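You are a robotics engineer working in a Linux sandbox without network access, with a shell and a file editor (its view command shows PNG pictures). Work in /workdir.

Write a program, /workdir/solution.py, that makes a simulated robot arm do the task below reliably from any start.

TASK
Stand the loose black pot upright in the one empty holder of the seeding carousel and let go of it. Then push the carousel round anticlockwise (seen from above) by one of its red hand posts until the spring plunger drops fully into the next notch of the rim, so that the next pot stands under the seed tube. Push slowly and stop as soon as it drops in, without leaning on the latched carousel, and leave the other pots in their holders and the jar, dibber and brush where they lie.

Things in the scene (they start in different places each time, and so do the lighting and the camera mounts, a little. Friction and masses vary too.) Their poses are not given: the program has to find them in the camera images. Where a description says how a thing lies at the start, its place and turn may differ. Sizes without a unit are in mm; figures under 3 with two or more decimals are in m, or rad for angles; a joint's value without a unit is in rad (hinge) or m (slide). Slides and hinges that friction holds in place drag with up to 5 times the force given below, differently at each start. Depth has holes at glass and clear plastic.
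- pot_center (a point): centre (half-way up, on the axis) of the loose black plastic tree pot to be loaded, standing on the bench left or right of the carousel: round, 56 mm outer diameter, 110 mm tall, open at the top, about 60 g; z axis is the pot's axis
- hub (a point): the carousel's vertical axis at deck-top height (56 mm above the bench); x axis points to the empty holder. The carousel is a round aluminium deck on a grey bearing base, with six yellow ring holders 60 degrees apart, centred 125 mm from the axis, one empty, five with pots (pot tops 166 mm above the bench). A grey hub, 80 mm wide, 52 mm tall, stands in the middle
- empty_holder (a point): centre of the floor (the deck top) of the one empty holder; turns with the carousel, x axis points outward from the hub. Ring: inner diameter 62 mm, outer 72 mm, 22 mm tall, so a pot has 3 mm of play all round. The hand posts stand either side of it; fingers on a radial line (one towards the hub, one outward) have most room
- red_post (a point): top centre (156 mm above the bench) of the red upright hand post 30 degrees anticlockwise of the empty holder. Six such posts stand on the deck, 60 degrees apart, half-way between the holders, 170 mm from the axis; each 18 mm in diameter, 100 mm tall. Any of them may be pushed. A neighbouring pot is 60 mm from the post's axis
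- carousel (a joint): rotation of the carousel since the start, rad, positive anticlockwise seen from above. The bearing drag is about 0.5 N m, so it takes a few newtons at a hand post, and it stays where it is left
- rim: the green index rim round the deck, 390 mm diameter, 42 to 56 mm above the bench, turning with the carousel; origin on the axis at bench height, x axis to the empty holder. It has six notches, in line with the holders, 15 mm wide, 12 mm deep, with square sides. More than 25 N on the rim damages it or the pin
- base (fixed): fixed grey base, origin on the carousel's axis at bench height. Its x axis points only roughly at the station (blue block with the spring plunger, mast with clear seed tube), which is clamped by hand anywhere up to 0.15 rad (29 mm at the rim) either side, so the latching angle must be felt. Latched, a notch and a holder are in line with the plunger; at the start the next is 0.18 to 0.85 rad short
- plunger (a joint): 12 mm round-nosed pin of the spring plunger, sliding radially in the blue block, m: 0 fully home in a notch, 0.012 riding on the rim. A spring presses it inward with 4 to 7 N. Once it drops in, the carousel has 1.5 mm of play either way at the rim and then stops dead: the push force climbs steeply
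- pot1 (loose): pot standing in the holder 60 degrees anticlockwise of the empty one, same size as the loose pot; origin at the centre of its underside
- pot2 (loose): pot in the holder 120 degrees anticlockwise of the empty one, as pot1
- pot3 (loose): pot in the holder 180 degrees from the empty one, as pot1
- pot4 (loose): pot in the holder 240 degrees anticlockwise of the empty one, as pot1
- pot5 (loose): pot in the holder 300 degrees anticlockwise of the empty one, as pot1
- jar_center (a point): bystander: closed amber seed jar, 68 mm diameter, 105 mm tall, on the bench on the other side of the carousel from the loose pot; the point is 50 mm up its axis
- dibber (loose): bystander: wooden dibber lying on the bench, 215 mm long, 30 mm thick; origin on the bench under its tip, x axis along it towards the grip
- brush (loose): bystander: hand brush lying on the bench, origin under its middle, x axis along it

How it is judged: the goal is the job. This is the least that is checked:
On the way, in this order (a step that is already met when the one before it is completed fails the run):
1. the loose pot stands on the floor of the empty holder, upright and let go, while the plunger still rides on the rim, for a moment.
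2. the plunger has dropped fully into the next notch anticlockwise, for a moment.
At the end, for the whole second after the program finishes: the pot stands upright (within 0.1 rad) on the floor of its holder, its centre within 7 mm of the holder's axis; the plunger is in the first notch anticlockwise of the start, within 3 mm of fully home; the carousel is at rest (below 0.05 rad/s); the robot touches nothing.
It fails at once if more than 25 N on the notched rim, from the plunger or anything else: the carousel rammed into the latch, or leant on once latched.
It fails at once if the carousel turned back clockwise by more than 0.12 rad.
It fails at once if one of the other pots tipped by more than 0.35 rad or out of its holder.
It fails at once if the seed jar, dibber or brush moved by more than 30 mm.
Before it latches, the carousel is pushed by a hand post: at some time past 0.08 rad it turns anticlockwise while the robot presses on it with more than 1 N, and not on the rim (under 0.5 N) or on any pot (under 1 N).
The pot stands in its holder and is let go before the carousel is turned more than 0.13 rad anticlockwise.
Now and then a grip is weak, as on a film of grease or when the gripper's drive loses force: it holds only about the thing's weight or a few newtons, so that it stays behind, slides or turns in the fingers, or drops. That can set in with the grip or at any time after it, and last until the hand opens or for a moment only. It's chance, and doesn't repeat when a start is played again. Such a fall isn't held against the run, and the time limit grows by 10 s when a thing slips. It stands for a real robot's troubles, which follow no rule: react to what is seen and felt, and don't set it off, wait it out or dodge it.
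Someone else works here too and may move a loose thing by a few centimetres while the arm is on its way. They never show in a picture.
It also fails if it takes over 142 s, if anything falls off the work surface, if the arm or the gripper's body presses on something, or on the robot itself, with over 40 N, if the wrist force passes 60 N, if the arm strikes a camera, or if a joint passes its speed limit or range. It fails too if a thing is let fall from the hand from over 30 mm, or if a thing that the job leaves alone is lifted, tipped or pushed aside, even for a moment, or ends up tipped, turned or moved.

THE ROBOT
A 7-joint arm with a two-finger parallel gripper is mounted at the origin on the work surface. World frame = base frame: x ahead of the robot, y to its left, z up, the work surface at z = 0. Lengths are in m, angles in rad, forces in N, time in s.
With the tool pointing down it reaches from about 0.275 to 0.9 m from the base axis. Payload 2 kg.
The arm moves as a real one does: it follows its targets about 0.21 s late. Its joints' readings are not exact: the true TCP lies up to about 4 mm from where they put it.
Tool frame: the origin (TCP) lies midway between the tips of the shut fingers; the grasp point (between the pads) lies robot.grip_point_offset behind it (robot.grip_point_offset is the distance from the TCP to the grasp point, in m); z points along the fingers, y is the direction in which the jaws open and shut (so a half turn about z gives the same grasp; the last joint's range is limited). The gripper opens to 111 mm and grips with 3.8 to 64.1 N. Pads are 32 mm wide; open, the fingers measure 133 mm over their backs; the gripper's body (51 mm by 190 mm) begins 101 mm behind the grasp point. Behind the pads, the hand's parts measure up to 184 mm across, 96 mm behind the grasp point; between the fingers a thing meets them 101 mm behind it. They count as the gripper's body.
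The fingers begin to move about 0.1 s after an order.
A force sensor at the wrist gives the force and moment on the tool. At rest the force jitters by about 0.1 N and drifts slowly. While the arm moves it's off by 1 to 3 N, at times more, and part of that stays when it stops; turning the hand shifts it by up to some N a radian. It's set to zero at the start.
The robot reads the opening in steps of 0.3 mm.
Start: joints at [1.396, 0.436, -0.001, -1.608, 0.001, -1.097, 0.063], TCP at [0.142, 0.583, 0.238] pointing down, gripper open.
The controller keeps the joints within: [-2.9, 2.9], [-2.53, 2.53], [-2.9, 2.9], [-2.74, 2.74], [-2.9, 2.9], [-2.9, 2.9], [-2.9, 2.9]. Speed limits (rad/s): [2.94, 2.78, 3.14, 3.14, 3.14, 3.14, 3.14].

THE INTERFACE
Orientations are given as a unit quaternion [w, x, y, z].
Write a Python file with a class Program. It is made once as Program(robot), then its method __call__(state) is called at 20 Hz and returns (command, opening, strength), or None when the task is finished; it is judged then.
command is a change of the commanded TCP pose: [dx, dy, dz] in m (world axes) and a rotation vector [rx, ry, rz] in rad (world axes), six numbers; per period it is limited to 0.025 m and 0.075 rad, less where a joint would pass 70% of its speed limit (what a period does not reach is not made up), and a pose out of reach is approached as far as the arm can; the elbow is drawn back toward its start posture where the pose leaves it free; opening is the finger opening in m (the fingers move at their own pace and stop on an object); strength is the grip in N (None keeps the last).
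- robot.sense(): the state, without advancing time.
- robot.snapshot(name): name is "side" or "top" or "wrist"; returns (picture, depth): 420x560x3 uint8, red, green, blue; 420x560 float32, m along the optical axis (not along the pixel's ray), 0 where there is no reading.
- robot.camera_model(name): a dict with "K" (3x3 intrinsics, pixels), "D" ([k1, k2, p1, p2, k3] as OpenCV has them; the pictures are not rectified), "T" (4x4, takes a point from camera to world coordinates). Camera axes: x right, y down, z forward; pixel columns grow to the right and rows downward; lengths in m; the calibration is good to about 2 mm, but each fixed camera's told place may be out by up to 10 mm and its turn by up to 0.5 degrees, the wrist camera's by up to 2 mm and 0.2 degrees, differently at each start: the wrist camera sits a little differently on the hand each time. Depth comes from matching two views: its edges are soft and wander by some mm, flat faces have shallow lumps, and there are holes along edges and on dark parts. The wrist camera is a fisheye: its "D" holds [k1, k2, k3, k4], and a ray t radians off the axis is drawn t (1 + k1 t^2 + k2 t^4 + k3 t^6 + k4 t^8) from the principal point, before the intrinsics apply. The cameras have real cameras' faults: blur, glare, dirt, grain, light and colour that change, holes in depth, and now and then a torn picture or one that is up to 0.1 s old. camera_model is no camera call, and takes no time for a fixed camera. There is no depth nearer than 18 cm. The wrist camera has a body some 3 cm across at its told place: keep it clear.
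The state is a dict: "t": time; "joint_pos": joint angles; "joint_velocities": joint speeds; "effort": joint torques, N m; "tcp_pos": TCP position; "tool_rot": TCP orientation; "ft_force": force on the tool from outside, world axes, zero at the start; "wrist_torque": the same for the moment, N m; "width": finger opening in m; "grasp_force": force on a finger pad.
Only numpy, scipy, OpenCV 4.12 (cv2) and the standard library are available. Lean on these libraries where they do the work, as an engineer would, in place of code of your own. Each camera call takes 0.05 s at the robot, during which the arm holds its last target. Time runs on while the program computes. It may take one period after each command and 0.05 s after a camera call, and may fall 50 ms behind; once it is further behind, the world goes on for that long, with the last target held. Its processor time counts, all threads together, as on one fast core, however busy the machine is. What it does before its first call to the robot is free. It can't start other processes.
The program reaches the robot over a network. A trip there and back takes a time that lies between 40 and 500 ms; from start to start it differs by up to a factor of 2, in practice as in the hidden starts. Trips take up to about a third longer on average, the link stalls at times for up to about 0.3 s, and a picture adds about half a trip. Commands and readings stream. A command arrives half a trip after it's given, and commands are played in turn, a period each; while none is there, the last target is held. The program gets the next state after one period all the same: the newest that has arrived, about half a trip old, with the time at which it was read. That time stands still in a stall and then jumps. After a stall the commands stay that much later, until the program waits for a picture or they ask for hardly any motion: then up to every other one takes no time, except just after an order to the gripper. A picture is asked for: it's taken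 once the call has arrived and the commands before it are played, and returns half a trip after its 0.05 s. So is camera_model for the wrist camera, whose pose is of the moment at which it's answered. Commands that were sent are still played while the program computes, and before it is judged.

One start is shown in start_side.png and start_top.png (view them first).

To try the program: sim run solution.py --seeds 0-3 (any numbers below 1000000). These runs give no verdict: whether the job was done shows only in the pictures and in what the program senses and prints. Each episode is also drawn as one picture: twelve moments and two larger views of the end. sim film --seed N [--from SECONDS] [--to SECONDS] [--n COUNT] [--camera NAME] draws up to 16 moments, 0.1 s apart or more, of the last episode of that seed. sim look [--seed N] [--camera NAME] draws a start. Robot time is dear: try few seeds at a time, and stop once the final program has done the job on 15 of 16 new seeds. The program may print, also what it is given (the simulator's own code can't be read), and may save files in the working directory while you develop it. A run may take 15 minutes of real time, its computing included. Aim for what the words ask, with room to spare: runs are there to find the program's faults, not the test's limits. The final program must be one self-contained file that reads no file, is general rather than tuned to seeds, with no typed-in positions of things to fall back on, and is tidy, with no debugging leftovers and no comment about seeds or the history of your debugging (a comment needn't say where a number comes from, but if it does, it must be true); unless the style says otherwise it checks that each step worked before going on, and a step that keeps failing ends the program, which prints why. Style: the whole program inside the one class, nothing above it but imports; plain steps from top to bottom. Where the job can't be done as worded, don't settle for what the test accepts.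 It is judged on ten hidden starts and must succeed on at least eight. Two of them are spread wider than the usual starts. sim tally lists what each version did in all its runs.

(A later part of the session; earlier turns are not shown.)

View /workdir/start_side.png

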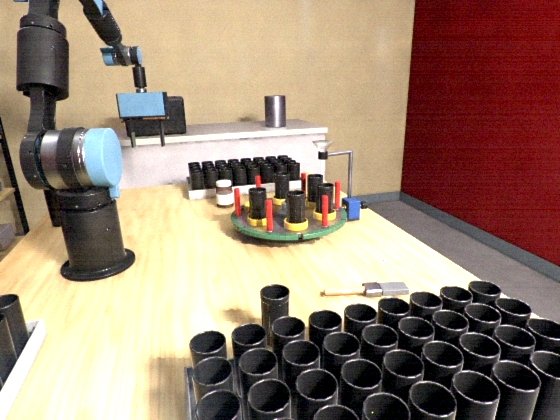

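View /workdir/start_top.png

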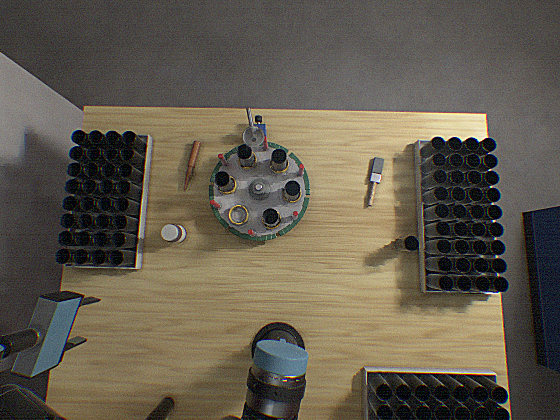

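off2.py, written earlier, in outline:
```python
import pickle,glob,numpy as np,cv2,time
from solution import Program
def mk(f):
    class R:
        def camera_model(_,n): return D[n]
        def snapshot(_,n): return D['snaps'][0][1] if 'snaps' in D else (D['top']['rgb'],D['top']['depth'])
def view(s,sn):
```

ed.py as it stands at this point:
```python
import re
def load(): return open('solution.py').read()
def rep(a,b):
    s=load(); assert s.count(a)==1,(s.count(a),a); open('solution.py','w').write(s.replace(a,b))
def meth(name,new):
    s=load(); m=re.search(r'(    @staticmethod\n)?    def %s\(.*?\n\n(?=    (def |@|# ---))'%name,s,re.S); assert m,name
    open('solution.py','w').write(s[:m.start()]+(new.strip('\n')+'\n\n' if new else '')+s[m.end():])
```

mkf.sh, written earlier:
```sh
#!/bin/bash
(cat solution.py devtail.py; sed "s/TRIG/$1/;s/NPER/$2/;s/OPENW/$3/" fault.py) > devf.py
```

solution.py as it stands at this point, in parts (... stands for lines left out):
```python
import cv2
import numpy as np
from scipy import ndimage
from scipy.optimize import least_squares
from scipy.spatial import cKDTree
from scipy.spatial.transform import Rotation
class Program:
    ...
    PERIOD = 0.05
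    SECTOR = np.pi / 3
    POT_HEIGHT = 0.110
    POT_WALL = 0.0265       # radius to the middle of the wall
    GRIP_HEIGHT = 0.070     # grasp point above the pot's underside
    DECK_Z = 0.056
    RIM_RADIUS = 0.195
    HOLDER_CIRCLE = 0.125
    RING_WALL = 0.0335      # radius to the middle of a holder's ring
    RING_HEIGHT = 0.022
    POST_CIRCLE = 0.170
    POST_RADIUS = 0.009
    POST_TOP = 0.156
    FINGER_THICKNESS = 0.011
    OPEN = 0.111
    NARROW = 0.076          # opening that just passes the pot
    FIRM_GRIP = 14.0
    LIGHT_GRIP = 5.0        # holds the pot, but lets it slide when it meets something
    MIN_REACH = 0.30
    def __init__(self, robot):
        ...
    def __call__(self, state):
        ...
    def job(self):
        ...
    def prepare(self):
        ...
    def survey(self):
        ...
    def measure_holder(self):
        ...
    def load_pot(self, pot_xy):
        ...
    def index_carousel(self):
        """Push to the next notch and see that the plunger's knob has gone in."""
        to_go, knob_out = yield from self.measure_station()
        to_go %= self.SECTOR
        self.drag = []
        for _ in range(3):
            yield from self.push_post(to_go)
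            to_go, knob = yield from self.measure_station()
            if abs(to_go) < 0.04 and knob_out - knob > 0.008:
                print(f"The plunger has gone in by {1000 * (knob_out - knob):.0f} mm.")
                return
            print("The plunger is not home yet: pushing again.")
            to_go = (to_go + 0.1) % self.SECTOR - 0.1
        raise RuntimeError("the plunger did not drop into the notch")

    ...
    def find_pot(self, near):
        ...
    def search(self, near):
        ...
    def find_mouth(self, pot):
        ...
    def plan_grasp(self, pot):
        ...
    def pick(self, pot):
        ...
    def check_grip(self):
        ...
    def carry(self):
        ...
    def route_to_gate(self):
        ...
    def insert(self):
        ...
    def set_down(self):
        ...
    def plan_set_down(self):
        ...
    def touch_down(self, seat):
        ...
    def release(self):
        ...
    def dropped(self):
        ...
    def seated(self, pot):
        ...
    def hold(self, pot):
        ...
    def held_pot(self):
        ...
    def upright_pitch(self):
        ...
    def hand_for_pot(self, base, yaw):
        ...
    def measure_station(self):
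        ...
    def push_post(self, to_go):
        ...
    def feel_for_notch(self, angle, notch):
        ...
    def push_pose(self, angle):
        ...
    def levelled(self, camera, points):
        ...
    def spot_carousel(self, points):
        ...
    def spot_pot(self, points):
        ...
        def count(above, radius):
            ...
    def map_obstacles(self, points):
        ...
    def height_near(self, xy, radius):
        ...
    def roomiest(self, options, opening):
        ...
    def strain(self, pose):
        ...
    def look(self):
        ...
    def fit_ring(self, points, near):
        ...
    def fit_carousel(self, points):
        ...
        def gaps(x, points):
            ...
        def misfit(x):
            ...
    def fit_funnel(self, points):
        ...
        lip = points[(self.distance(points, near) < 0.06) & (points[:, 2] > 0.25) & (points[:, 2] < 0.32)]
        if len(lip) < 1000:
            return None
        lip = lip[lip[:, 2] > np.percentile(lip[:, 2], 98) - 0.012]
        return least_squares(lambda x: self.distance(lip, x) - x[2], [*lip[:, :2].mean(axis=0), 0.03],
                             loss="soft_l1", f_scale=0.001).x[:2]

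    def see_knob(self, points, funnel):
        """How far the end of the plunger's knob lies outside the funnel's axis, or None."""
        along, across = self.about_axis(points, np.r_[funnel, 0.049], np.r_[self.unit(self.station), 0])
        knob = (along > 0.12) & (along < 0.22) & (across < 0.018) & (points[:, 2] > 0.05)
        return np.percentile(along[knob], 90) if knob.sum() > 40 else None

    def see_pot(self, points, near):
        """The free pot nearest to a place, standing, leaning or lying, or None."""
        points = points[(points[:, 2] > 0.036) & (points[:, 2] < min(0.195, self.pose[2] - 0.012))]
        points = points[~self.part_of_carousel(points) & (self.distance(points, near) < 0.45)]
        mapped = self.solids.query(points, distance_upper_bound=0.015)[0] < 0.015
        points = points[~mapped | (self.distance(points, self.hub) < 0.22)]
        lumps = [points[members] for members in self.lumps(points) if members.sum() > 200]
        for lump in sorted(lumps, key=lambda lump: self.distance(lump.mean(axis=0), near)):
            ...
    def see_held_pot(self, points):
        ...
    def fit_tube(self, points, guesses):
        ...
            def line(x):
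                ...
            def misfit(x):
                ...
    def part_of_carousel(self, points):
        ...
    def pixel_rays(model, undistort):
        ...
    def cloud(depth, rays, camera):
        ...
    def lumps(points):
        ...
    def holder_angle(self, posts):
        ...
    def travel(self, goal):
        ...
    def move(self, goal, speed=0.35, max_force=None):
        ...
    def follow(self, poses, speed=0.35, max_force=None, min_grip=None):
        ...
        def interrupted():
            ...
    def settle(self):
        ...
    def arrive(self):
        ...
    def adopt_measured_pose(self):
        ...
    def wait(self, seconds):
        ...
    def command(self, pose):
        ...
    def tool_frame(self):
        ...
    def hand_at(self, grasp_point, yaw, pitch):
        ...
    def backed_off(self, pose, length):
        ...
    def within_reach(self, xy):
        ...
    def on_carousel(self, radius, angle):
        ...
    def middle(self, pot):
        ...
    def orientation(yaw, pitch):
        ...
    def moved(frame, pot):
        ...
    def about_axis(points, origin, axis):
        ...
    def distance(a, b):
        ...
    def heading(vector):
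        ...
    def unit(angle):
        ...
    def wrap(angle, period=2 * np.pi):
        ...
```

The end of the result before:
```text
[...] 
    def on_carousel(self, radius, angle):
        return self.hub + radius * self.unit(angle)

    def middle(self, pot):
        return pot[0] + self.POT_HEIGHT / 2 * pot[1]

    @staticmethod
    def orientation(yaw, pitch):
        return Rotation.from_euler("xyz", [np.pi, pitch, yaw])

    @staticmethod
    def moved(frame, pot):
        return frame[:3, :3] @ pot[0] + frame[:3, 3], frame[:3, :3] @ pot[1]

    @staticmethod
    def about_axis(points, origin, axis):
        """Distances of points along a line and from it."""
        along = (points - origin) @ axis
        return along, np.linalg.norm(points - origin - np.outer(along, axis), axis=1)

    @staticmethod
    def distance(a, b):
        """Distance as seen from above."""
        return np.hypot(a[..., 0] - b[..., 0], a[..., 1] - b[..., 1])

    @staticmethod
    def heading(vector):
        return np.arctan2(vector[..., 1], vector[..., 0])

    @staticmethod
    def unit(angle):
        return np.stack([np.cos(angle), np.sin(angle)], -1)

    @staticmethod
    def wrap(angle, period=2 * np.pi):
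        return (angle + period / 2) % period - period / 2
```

```bash
cd /workdir; cat > v7.py <<'E'
from off2 import *
np.set_printoptions(precision=1)
A=[]
for f in sorted(glob.glob('data/r_*')):
    s,D=mk(f);S=[x for x in D['snaps'] if x[0]=='wrist' and x[2]['tcp_pos'][2]>.35];o=[]
    for sn in (S[-2],S[-1]):
        p=view(s,sn);fu=s.fit_funnel(p);s.fit_carousel(p);s.station=s.heading(fu-s.hub)
        al,ac=s.about_axis(p,np.r_[fu,.049],np.r_[s.unit(s.station),0]);k=(al>.12)&(al<.22)&(ac<.018)&(p[:,2]>.05)
        k2=k&(al>np.percentile(al[k],95)-.02)
        o.append(np.r_[np.percentile(al[k],[80,90,95,98])*1e3,al[k2].mean()*1e3,k.sum()])
    A.append(o[0]-o[1]);print(f,o[0],o[1],o[0]-o[1])
print(np.mean(A,0),np.std(A,0),np.min(A,0))
E
python3 v7.py
```

```text
data/r_342414.pkl [167.4 170.  172.  174.2 162.7 320. ] [155.4 158.3 159.3 161.7 150.2 265. ] [12.1 11.6 12.7 12.5 12.4 55. ]
data/r_349271.pkl [168.1 171.1 173.  174.4 163.3 339. ] [157.  159.8 161.9 163.2 152.1 311. ] [11.1 11.3 11.1 11.2 11.2 28. ]
data/r_352467.pkl [167.6 170.8 172.8 174.4 162.4 348. ] [156.3 159.  160.5 161.8 151.1 295. ] [11.3 11.8 12.3 12.6 11.3 53. ]
data/r_354104.pkl [165.5 169.  170.7 173.1 160.9 337. ] [156.8 159.6 161.2 163.5 151.3 281. ] [ 8.7  9.4  9.5  9.6  9.6 56. ]
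data/r_357350.pkl [169.1 171.8 173.6 175.2 164.3 330. ] [158.6 161.3 162.7 164.2 152.9 298. ] [10.5 10.4 10.9 11.1 11.4 32. ]
data/r_357389.pkl [168.  171.1 172.9 176.  162.8 310. ] [157.4 159.8 161.6 163.5 151.2 292. ] [10.7 11.3 11.3 12.5 11.5 18. ]
data/r_361971.pkl [167.6 170.9 172.5 174.4 162.4 342. ] [156.4 159.1 160.7 162.4 151.  255. ] [11.2 11.8 11.8 12.  11.4 87. ]
data/r_364867.pkl [165.3 169.7 171.4 173.1 160.8 308. ] [156.3 159.3 160.9 161.5 150.7 298. ] [ 9.  10.4 10.6 11.6 10.1 10. ]
data/r_366253.pkl [166.8 169.2 171.2 172.8 162.1 322. ] [157.6 160.2 162.1 163.3 152.1 314. ] [ 9.3  9.   9.1  9.5 10.   8. ]
data/r_369914.pkl [168.4 171.5 173.2 175.9 163.1 342. ] [155.8 158.5 160.1 161.9 150.7 303. ] [12.6 12.9 13.1 14.  12.5 39. ]
data/r_375058.pkl [167.5 170.7 172.8 174.4 162.8 369. ] [156.9 159.8 161.6 163.  151.5 339. ] [10.6 10.8 11.2 11.3 11.3 30. ]
data/r_378720.pkl [169.1 171.7 173.7 174.7 164.4 330. ] [157.4 159.8 161.3 162.2 152.3 248. ] [11.6 11.9 12.4 12.5 12.1 82. ]
data/r_380202.pkl [168.2 171.  172.9 174.7 163.2 353. ] [158.3 160.9 162.3 164.2 152.9 312. ] [ 9.8 10.1 10.6 10.6 10.2 41. ]
data/r_381601.pkl [168.  171.1 172.9 174.3 163.2 345. ] [157.4 160.  161.5 162.9 152.4 300. ] [10.6 11.1 11.4 11.4 10.8 45. ]
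[10.6 11.  11.3 11.6 11.1 41.7] [ 1.1  1.   1.1  1.2  0.9 22.9] [8.7 9.  9.1 9.5 9.6 8. ]
```

```bash
cd /workdir; python3 - <<'E'
from ed import *
meth('see_knob','''
    def see_knob(self, points, funnel):
        """How far the plunger's knob lies outside the funnel's axis, or None."""
        along, across = self.about_axis(points, np.r_[funnel, 0.049], np.r_[self.unit(self.station), 0])
        plunger = along[(along > 0.12) & (along < 0.22) & (across < 0.018) & (points[:, 2] > 0.05)]
        if len(plunger) < 120:
            return None
        return plunger[plunger > np.percentile(plunger, 95) - 0.02].mean()
''')
rep("knob_out - knob > 0.008","knob_out - knob > 0.0075")
E
md5sum solution.py; sim run solution.py --seeds 100-107
```

```text
04db2ebf9b135d30494e7817c3e0725d  solution.py
seed 100: ran (63.94 s, 0.43 s of it while the program computed)
  peaks (forces smoothed over 0.04 s; joint_speed as a share of its limit): {'wrist_N': 12.41, 'joint_speed': 0.24}
  printed:
    The pot stands 1.4 mm from the holder's axis.
    The plunger has gone in by 11 mm.
    Done: the pot is in its holder and the carousel is latched.
seed 101: ran (67.88 s, 0.4 s of it while the program computed)
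  peaks (forces smoothed over 0.04 s; joint_speed as a share of its limit): {'wrist_N': 12.75, 'joint_speed': 0.27}
  printed:
    The pot stands 0.9 mm from the holder's axis.
    The plunger has gone in by 10 mm.
    Done: the pot is in its holder and the carousel is latched.
seed 102: ran (71.49 s, 0.44 s of it while the program computed)
  peaks (forces smoothed over 0.04 s; joint_speed as a share of its limit): {'wrist_N': 12.63, 'joint_speed': 0.23}; upsets: ['pot was moved 26 mm at 9.5 s']
  printed:
    The pot stands 0.9 mm from the holder's axis.
    The plunger has gone in by 12 mm.
    Done: the pot is in its holder and the carousel is latched.
seed 103: ran (68.53 s, 0.43 s of it while the program computed)
  peaks (forces smoothed over 0.04 s; joint_speed as a share of its limit): {'wrist_N': 11.14, 'joint_speed': 0.31}; upsets: ['pot was moved 18 mm at 9.3 s']
  printed:
    The pot stands 1.3 mm from the holder's axis.
    The plunger has gone in by 11 mm.
    Done: the pot is in its holder and the carousel is latched.
seed 104: ran (64.91 s, 0.43 s of it while the program computed)
  peaks (forces smoothed over 0.04 s; joint_speed as a share of its limit): {'wrist_N': 13.24, 'joint_speed': 0.24}
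  printed:
    The pot stands 0.6 mm from the holder's axis.
    The plunger has gone in by 10 mm.
    Done: the pot is in its holder and the carousel is latched.
seed 105: ran (66.99 s, 0.44 s of it while the program computed)
  peaks (forces smoothed over 0.04 s; joint_speed as a share of its limit): {'wrist_N': 10.75, 'joint_speed': 0.25}; upsets: ['pot was moved 29 mm at 9.0 s']
  printed:
    The pot stands 2.4 mm from the holder's axis.
    The plunger has gone in by 12 mm.
    Done: the pot is in its holder and the carousel is latched.
seed 106: ran (65.28 s, 0.46 s of it while the program computed)
  peaks (forces smoothed over 0.04 s; joint_speed as a share of its limit): {'wrist_N': 11.65, 'joint_speed': 0.26}
  printed:
    The pot stands 1.3 mm from the holder's axis.
    The plunger has gone in by 11 mm.
    Done: the pot is in its holder and the carousel is latched.
seed 107: ran (70.46 s, 0.39 s of it while the program computed)
  peaks (forces smoothed over 0.04 s; joint_speed as a share of its limit): {'wrist_N': 11.99, 'joint_speed': 0.28}
  printed:
    The pot stands 2.4 mm from the holder's axis.
    The plunger has gone in by 11 mm.
    Done: the pot is in its holder and the carousel is latched.
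seed 100 drawn, picture: /workdir/pics/film_41_100.png
seed 101 drawn, picture: /workdir/pics/film_41_101.png
seed 102 drawn, picture: /workdir/pics/film_41_102.png
seed 103 drawn, picture: /workdir/pics/film_41_103.png
seed 104 drawn, picture: /workdir/pics/film_41_104.png
seed 105 drawn, picture: /workdir/pics/film_41_105.png
seed 106 drawn, picture: /workdir/pics/film_41_106.png
seed 107 drawn, picture: /workdir/pics/film_41_107.png
8 run
```

```bash
cd /workdir; sim run solution.py --seeds 108-115; python3 - <<'E'
import cv2,glob,numpy as np
for o,r in(('m.png',range(100,108)),('m2.png',range(108,116))):
    T=[]
    for s in r:
        im=cv2.imread(glob.glob(f'pics/film_*_{s}.png')[0])
        a=np.vstack([cv2.resize(im[y+70:y+200,x+60:x+270],(307,190)) for y,x in((0,0),(450,900))])
        t=np.hstack([a,cv2.resize(im[675:1000,20:580],(654,380))]);cv2.putText(t,str(s),(5,20),0,.7,(0,255,255),2);T.append(t)
    cv2.imwrite(o,np.vstack([np.hstack(T[i:i+2]) for i in range(0,8,2)]))
E
```

View /workdir/m.png

View /workdir/m2.png

```text
seed 108: ran (71.5 s, 0.43 s of it while the program computed)
  peaks (forces smoothed over 0.04 s; joint_speed as a share of its limit): {'wrist_N': 12.34, 'joint_speed': 0.25}; upsets: ['pot was moved 27 mm at 9.5 s']
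  printed:
    The pot stands 1.2 mm from the holder's axis.
    The plunger has gone in by 12 mm.
    Done: the pot is in its holder and the carousel is latched.
seed 109: ran (64.26 s, 0.44 s of it while the program computed)
  peaks (forces smoothed over 0.04 s; joint_speed as a share of its limit): {'wrist_N': 12.32, 'joint_speed': 0.26}
  printed:
    The pot stands 2.2 mm from the holder's axis.
    The plunger has gone in by 10 mm.
    Done: the pot is in its holder and the carousel is latched.
seed 110: ran (65.9 s, 0.52 s of it while the program computed)
  peaks (forces smoothed over 0.04 s; joint_speed as a share of its limit): {'wrist_N': 10.72, 'joint_speed': 0.26}
  printed:
    The pot stands 1.2 mm from the holder's axis.
    The plunger has gone in by 11 mm.
    Done: the pot is in its holder and the carousel is latched.
seed 111: ran (69.8 s, 0.41 s of it while the program computed)
  peaks (forces smoothed over 0.04 s; joint_speed as a share of its limit): {'wrist_N': 13.44, 'joint_speed': 0.26}
  printed:
    The pot stands 1.0 mm from the holder's axis.
    The plunger has gone in by 12 mm.
    Done: the pot is in its holder and the carousel is latched.
seed 112: ran (62.36 s, 0.45 s of it while the program computed)
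  peaks (forces smoothed over 0.04 s; joint_speed as a share of its limit): {'wrist_N': 12.81, 'joint_speed': 0.24}
  printed:
    The pot stands 1.5 mm from the holder's axis.
    The plunger has gone in by 10 mm.
    Done: the pot is in its holder and the carousel is latched.
seed 113: ran (66.18 s, 0.38 s of it while the program computed)
  peaks (forces smoothed over 0.04 s; joint_speed as a share of its limit): {'wrist_N': 11.9, 'joint_speed': 0.28}
  printed:
    The pot stands 0.6 mm from the holder's axis.
    The plunger has gone in by 10 mm.
    Done: the pot is in its holder and the carousel is latched.
seed 114: ran (63.2 s, 0.37 s of it while the program computed)
  peaks (forces smoothed over 0.04 s; joint_speed as a share of its limit): {'wrist_N': 12.95, 'joint_speed': 0.25}
  printed:
    The pot stands 1.0 mm from the holder's axis.
    The plunger has gone in by 13 mm.
    Done: the pot is in its holder and the carousel is latched.
seed 115: ran (63.7 s, 0.42 s of it while the program computed)
  peaks (forces smoothed over 0.04 s; joint_speed as a share of its limit): {'wrist_N': 14.35, 'joint_speed': 0.27}
  printed:
    The pot stands 1.3 mm from the holder's axis.
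    The plunger has gone in by 12 mm.
    Done: the pot is in its holder and the carousel is latched.
seed 108 drawn, picture: /workdir/pics/film_49_108.png
seed 109 drawn, picture: /workdir/pics/film_49_109.png
seed 110 drawn, picture: /workdir/pics/film_49_110.png
seed 111 drawn, picture: /workdir/pics/film_49_111.png
seed 112 drawn, picture: /workdir/pics/film_49_112.png
seed 113 drawn, picture: /workdir/pics/film_49_113.png
seed 114 drawn, picture: /workdir/pics/film_49_114.png
seed 115 drawn, picture: /workdir/pics/film_49_115.png
8 run
```

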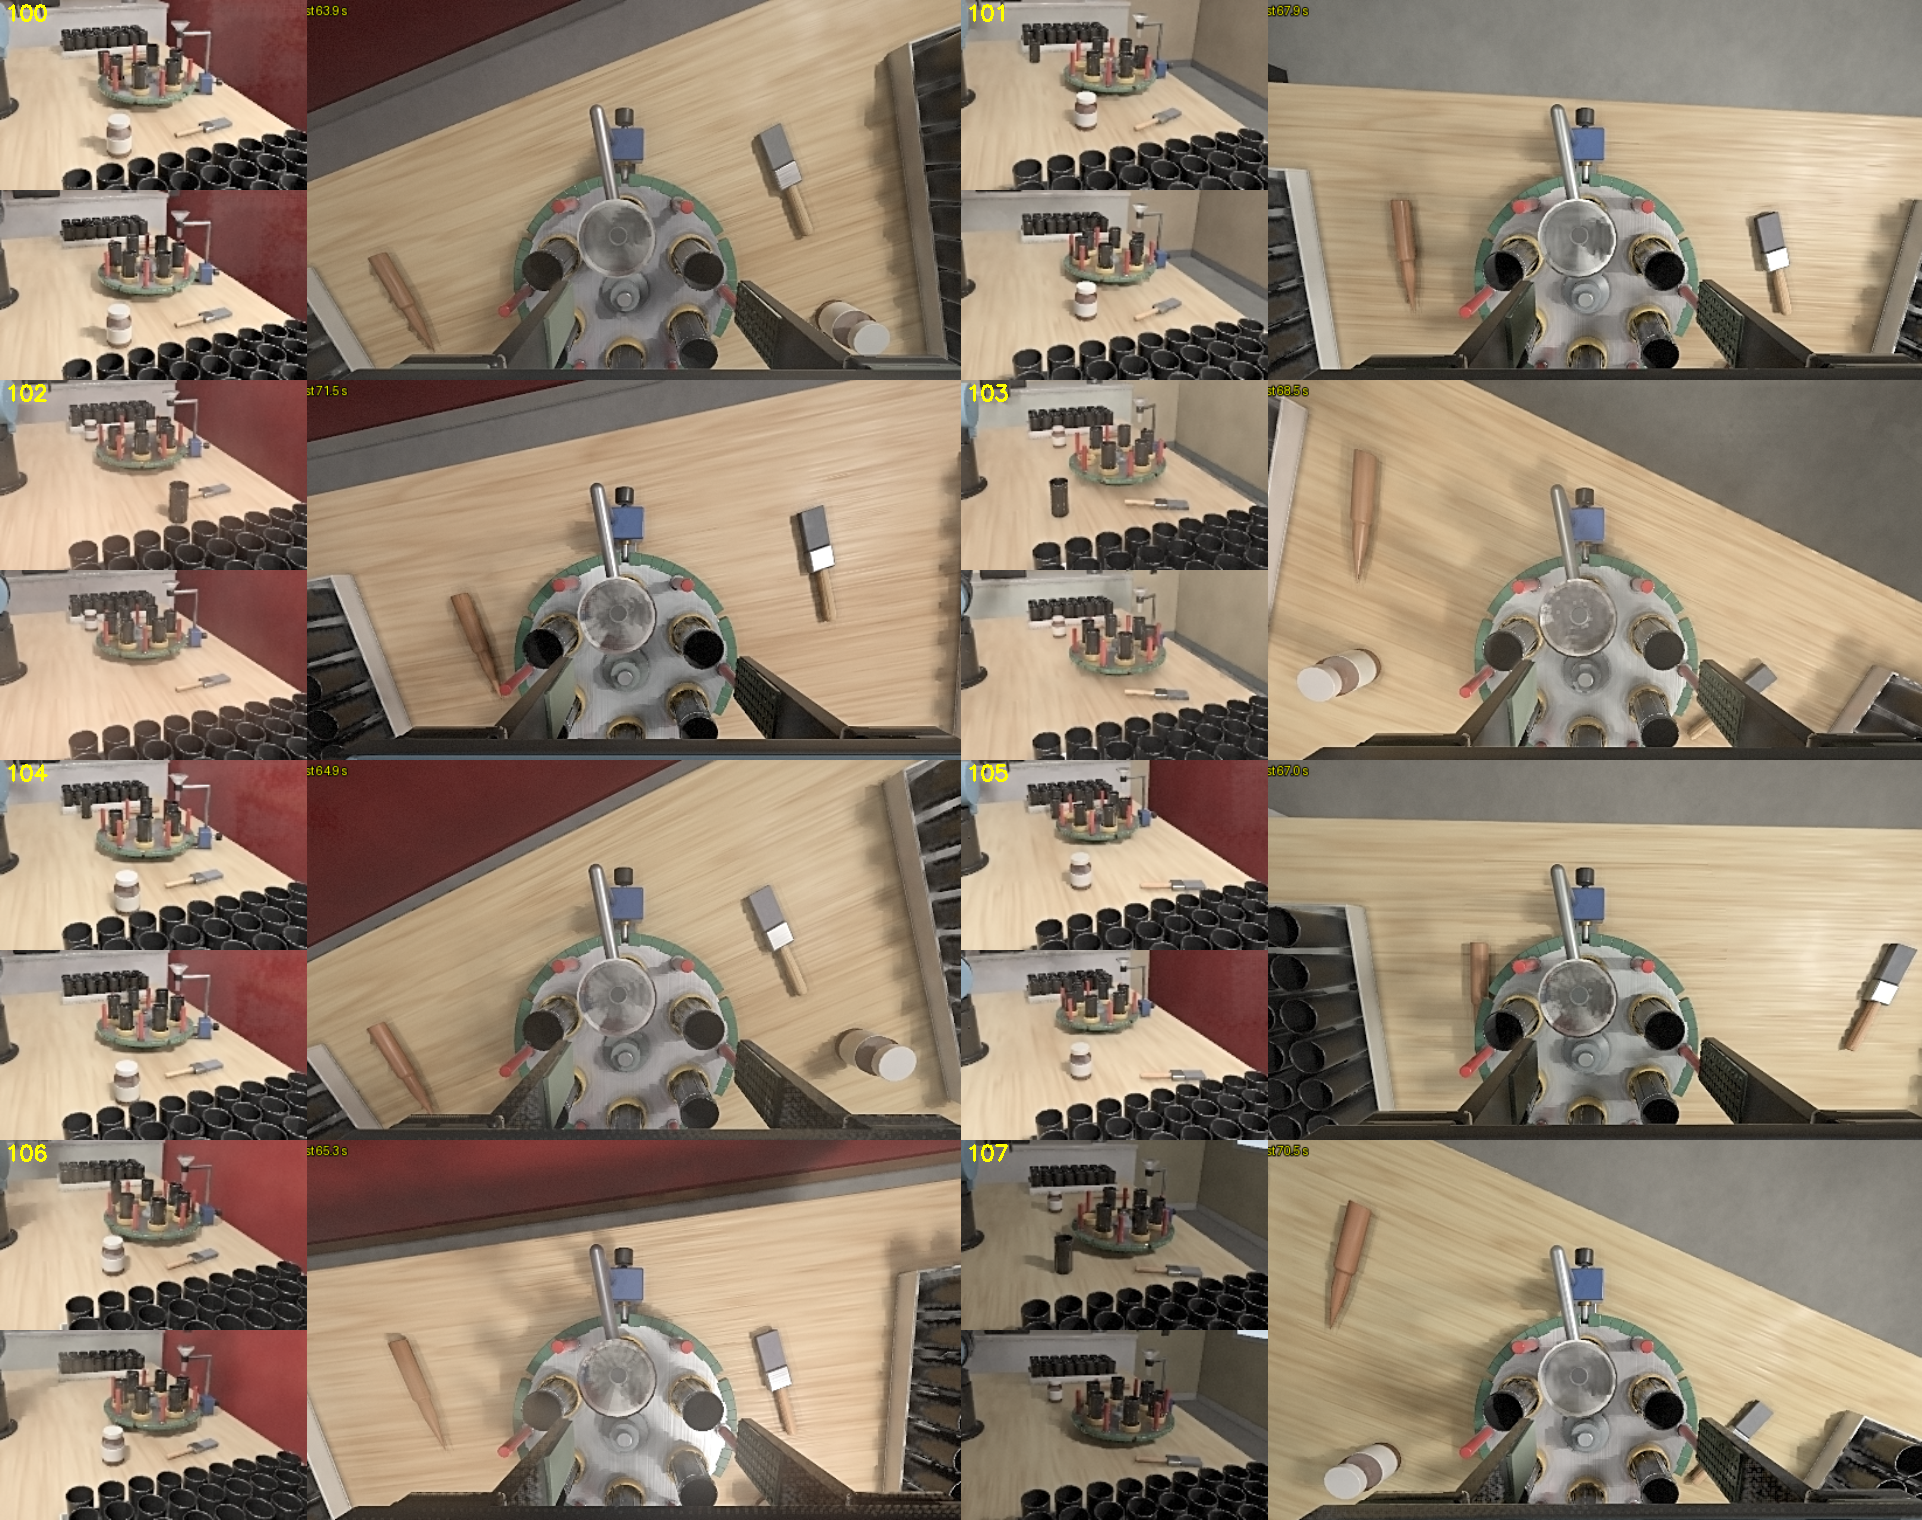

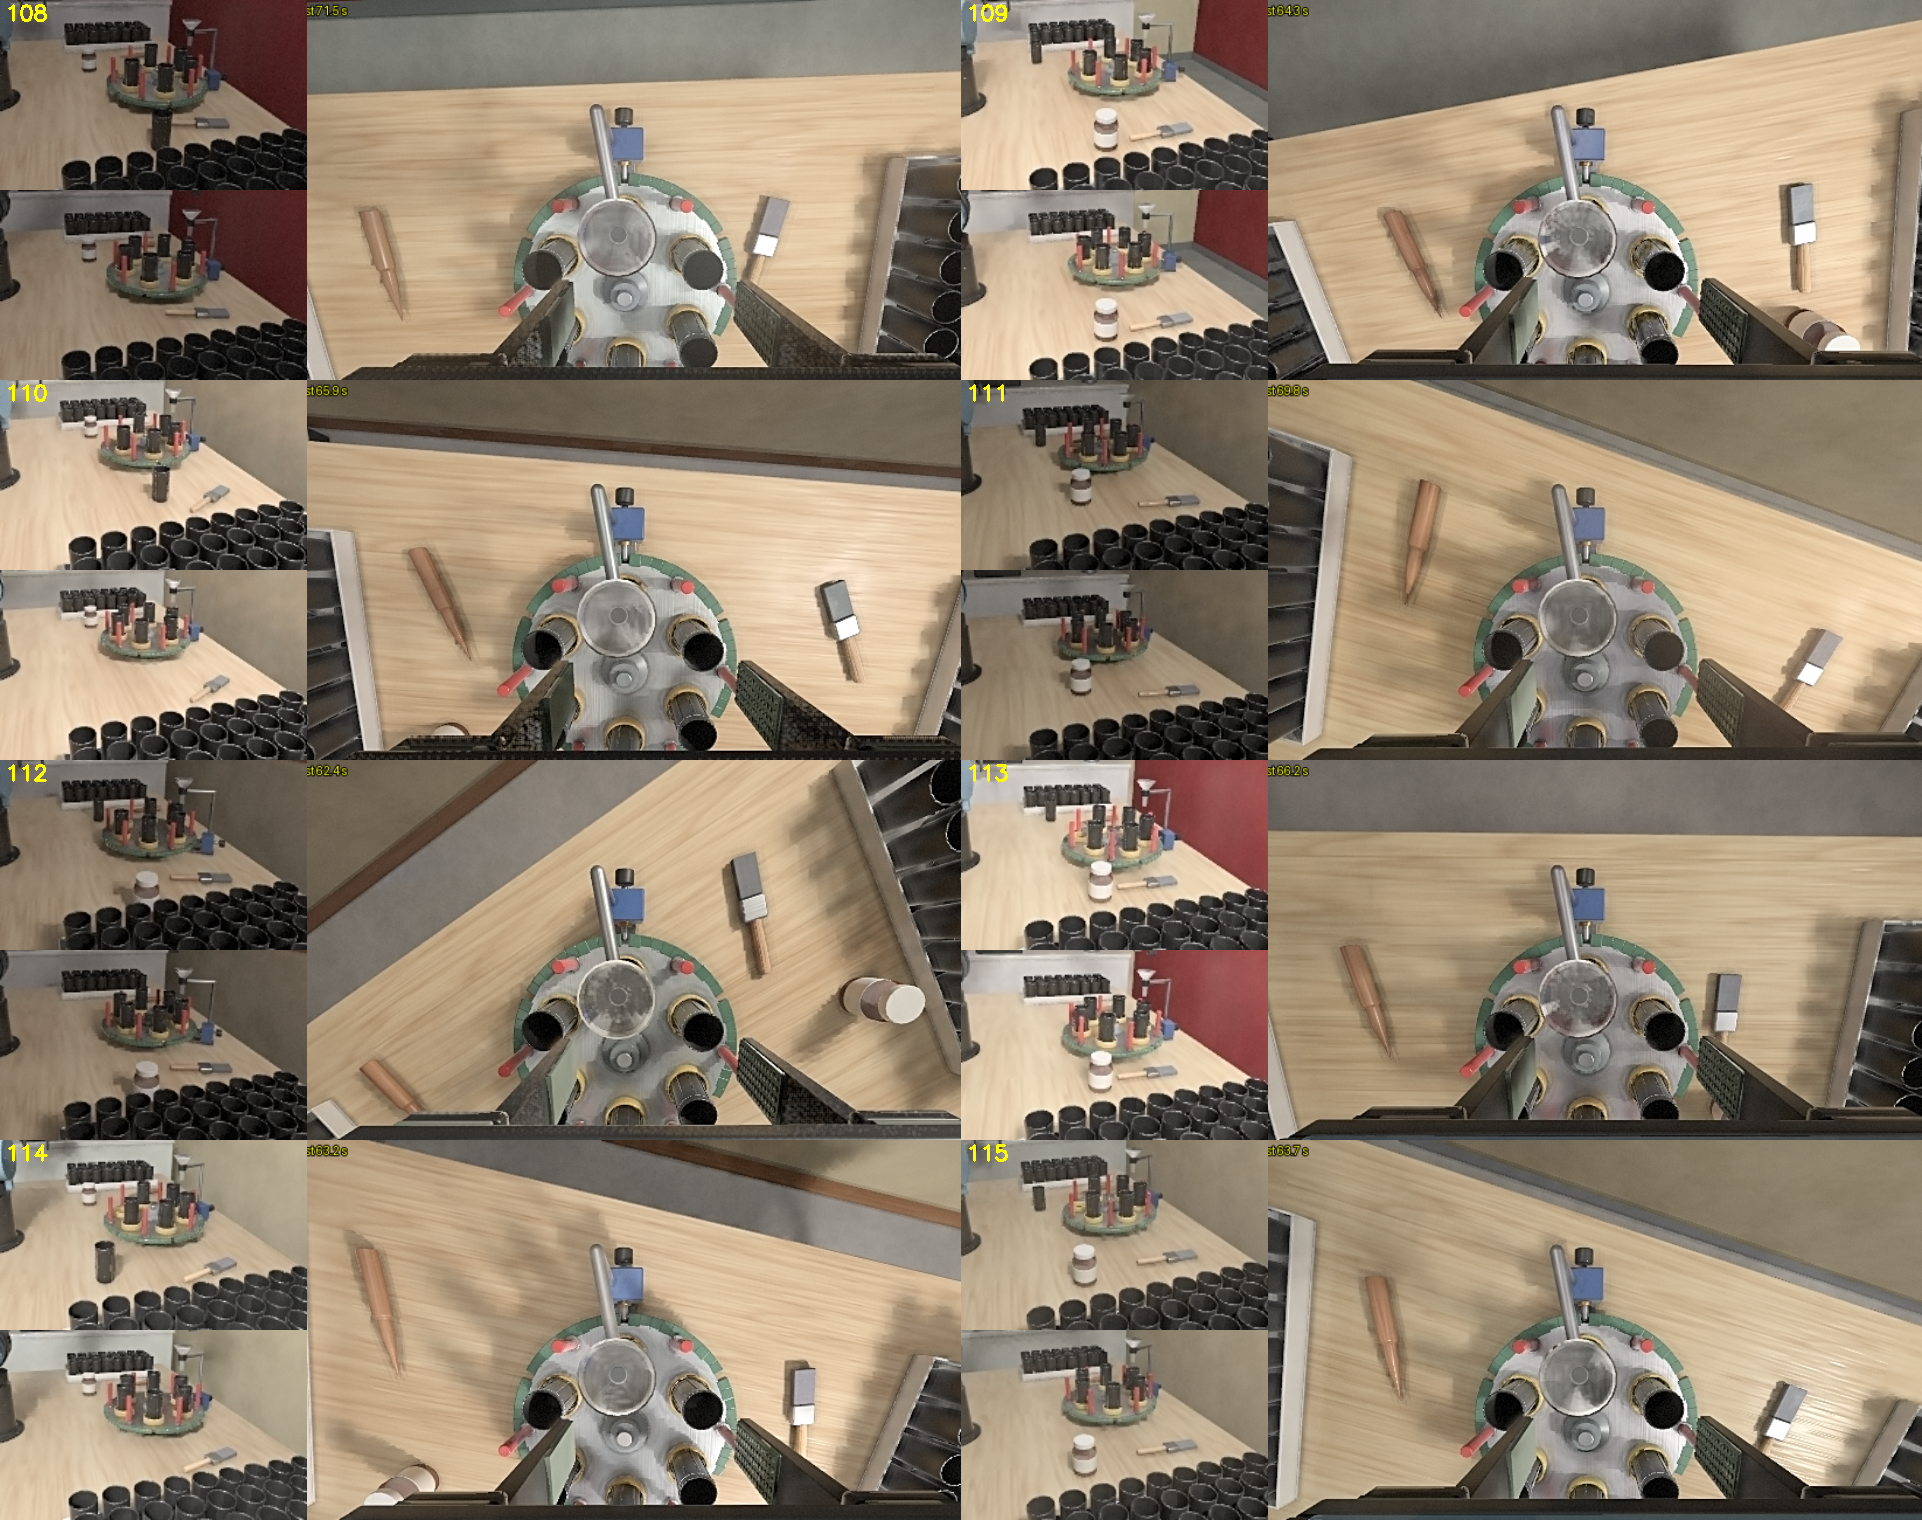

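```bash
cd /workdir; md5sum solution.py; grep -nE "open\(|pickle|seed|debug|TODO" solution.py; python3 -c "
import ast,re;s=open('solution.py').read();t=ast.parse(s);print([type(n).__name__ for n in t.body])
print('unused',[n.name for n in t.body[-1].body if isinstance(n,ast.FunctionDef) and not re.search(r'self\.%s\b'%n.name,s)])"; sim tally; mkdir -p dev; mv base.py probe?.py v?.py off*.py feat.py ed.py fault.py dev*.py mkf.sh m.png m2.png data dev/; ls
```

```text
04db2ebf9b135d30494e7817c3e0725d  solution.py
10:    """Loads the loose pot into the seeding carousel and indexes the carousel by one notch.
578:        """Centre of the funnel on the seed tube, which is in line with the plunger, or None."""
['Import', 'Import', 'ImportFrom', 'ImportFrom', 'ImportFrom', 'ImportFrom', 'ClassDef']
unused ['__init__', '__call__']
versions 1-7: 22 runs
version 8, devf.py: 1 runs, on seeds 13; peak wrist force 12 N, highest fall 60 mm, largest shift of a thing to be left alone 3 mm
version 9, devf.py: 1 runs, on seeds 11; peak wrist force 37 N, highest fall 5 mm, largest shift of a thing to be left alone 3 mm
version 10, devf.py: 1 runs, on seeds 11; peak wrist force 36 N, highest fall 17 mm, largest shift of a thing to be left alone 3 mm
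version 11, devf.py: 1 runs, on seeds 15; peak wrist force 59 N, highest fall 29 mm, largest shift of a thing to be left alone 2 mm
version 12, devg.py: 1 runs, on seeds 16; peak wrist force 10 N, highest fall 0 mm, largest shift of a thing to be left alone 3 mm
version 13, devf.py: 1 runs, on seeds 15; peak wrist force 41 N, highest fall 51 mm, largest shift of a thing to be left alone 2 mm
version 14, devf.py: 1 runs, on seeds 11; peak wrist force 24 N, highest fall 23 mm, largest shift of a thing to be left alone 3 mm
version 15, devf.py: 1 runs, on seeds 17; peak wrist force 14 N, highest fall 29 mm, largest shift of a thing to be left alone 2 mm
version 16, devg.py: 1 runs, on seeds 16; peak wrist force 12 N, highest fall 0 mm, largest shift of a thing to be left alone 3 mm
version 17, devf.py: 1 runs, on seeds 15; peak wrist force 11 N, highest fall 52 mm, largest shift of a thing to be left alone 2 mm
version 18, devf.py: 1 runs, on seeds 18; peak wrist force 25 N, highest fall 0 mm, largest shift of a thing to be left alone 2 mm
version 19, solution.py as it stands: 16 runs, on seeds 100-115; peak wrist force 14 N, highest fall 0 mm, largest shift of a thing to be left alone 3 mm
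dev
pics
solution.py
start_side.png
start_top.png
```

```bash
cd /workdir/dev; cat > v8.py <<'E'
import sys;sys.path.insert(0,'..')
from off2 import *
from scipy.optimize import least_squares
np.set_printoptions(precision=1)
for f in sorted(glob.glob('data/r_*')):
    s,D=mk(f);S=[x for x in D['snaps'] if x[0]=='wrist' and x[2]['tcp_pos'][2]>.35];pots=[];by=[]
    for sn in (S[-2],S[-1]):
        p=view(s,sn);s.fit_carousel(p);o={}
        for k in range(1,6):
            a=s.phase+k*s.SECTOR;c=s.on_carousel(.125,a);q=p[(s.distance(p,c)<.036)&(p[:,2]>.1)&(p[:,2]<.165)]
            if len(q)>700:
                x=least_squares(lambda x:s.distance(q,x)-.0265,c,loss='cauchy',f_scale=.001).x-c;o[k]=np.array([x@s.unit(a),x@s.unit(a+np.pi/2)])*1e3
        pots.append(o);q=p[(p[:,2]>.012)&(p[:,2]<.12)&(s.distance(p,s.hub)>.22)&(abs(p[:,1])<.5)]
        by.append([q[m].mean(0) for m in s.lumps(q) if m.sum()>600])
    print(f[-10:],'pots(rad,tan)',{k:pots[1][k]-pots[0][k] for k in pots[0] if k in pots[1]},'bench things',np.array([min(s.distance(a,b) for b in by[1]) for a in by[0]])*1e3)
E
python3 v8.py; rm -rf ../__pycache__
```

```text
342414.pkl pots(rad,tan) {} bench things [0.9 1.3 2.4 4.5]
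349271.pkl pots(rad,tan) {} bench things [1.  0.1 6.7 3.8]
352467.pkl pots(rad,tan) {2: array([-0.1, -0.1])} bench things [0.7 1.3 3.9]
354104.pkl pots(rad,tan) {} bench things [2.9 4.1]
357350.pkl pots(rad,tan) {} bench things [0.4 2.7 9.5 4.9]
357389.pkl pots(rad,tan) {} bench things [1.3 0.9 2.4 5.2]
361971.pkl pots(rad,tan) {} bench things [2.5 1.8 6.3]
364867.pkl pots(rad,tan) {} bench things [1.7 3.8]
366253.pkl pots(rad,tan) {} bench things [1.  0.8 2.4]
369914.pkl pots(rad,tan) {} bench things [2.9 5.7]
375058.pkl pots(rad,tan) {} bench things [2.2 3.4 6.6 5. ]
378720.pkl pots(rad,tan) {} bench things [6.8 0.8 5. ]
380202.pkl pots(rad,tan) {} bench things [2.  4.6]
381601.pkl pots(rad,tan) {} bench things [2.4 2.5 2.4]
```

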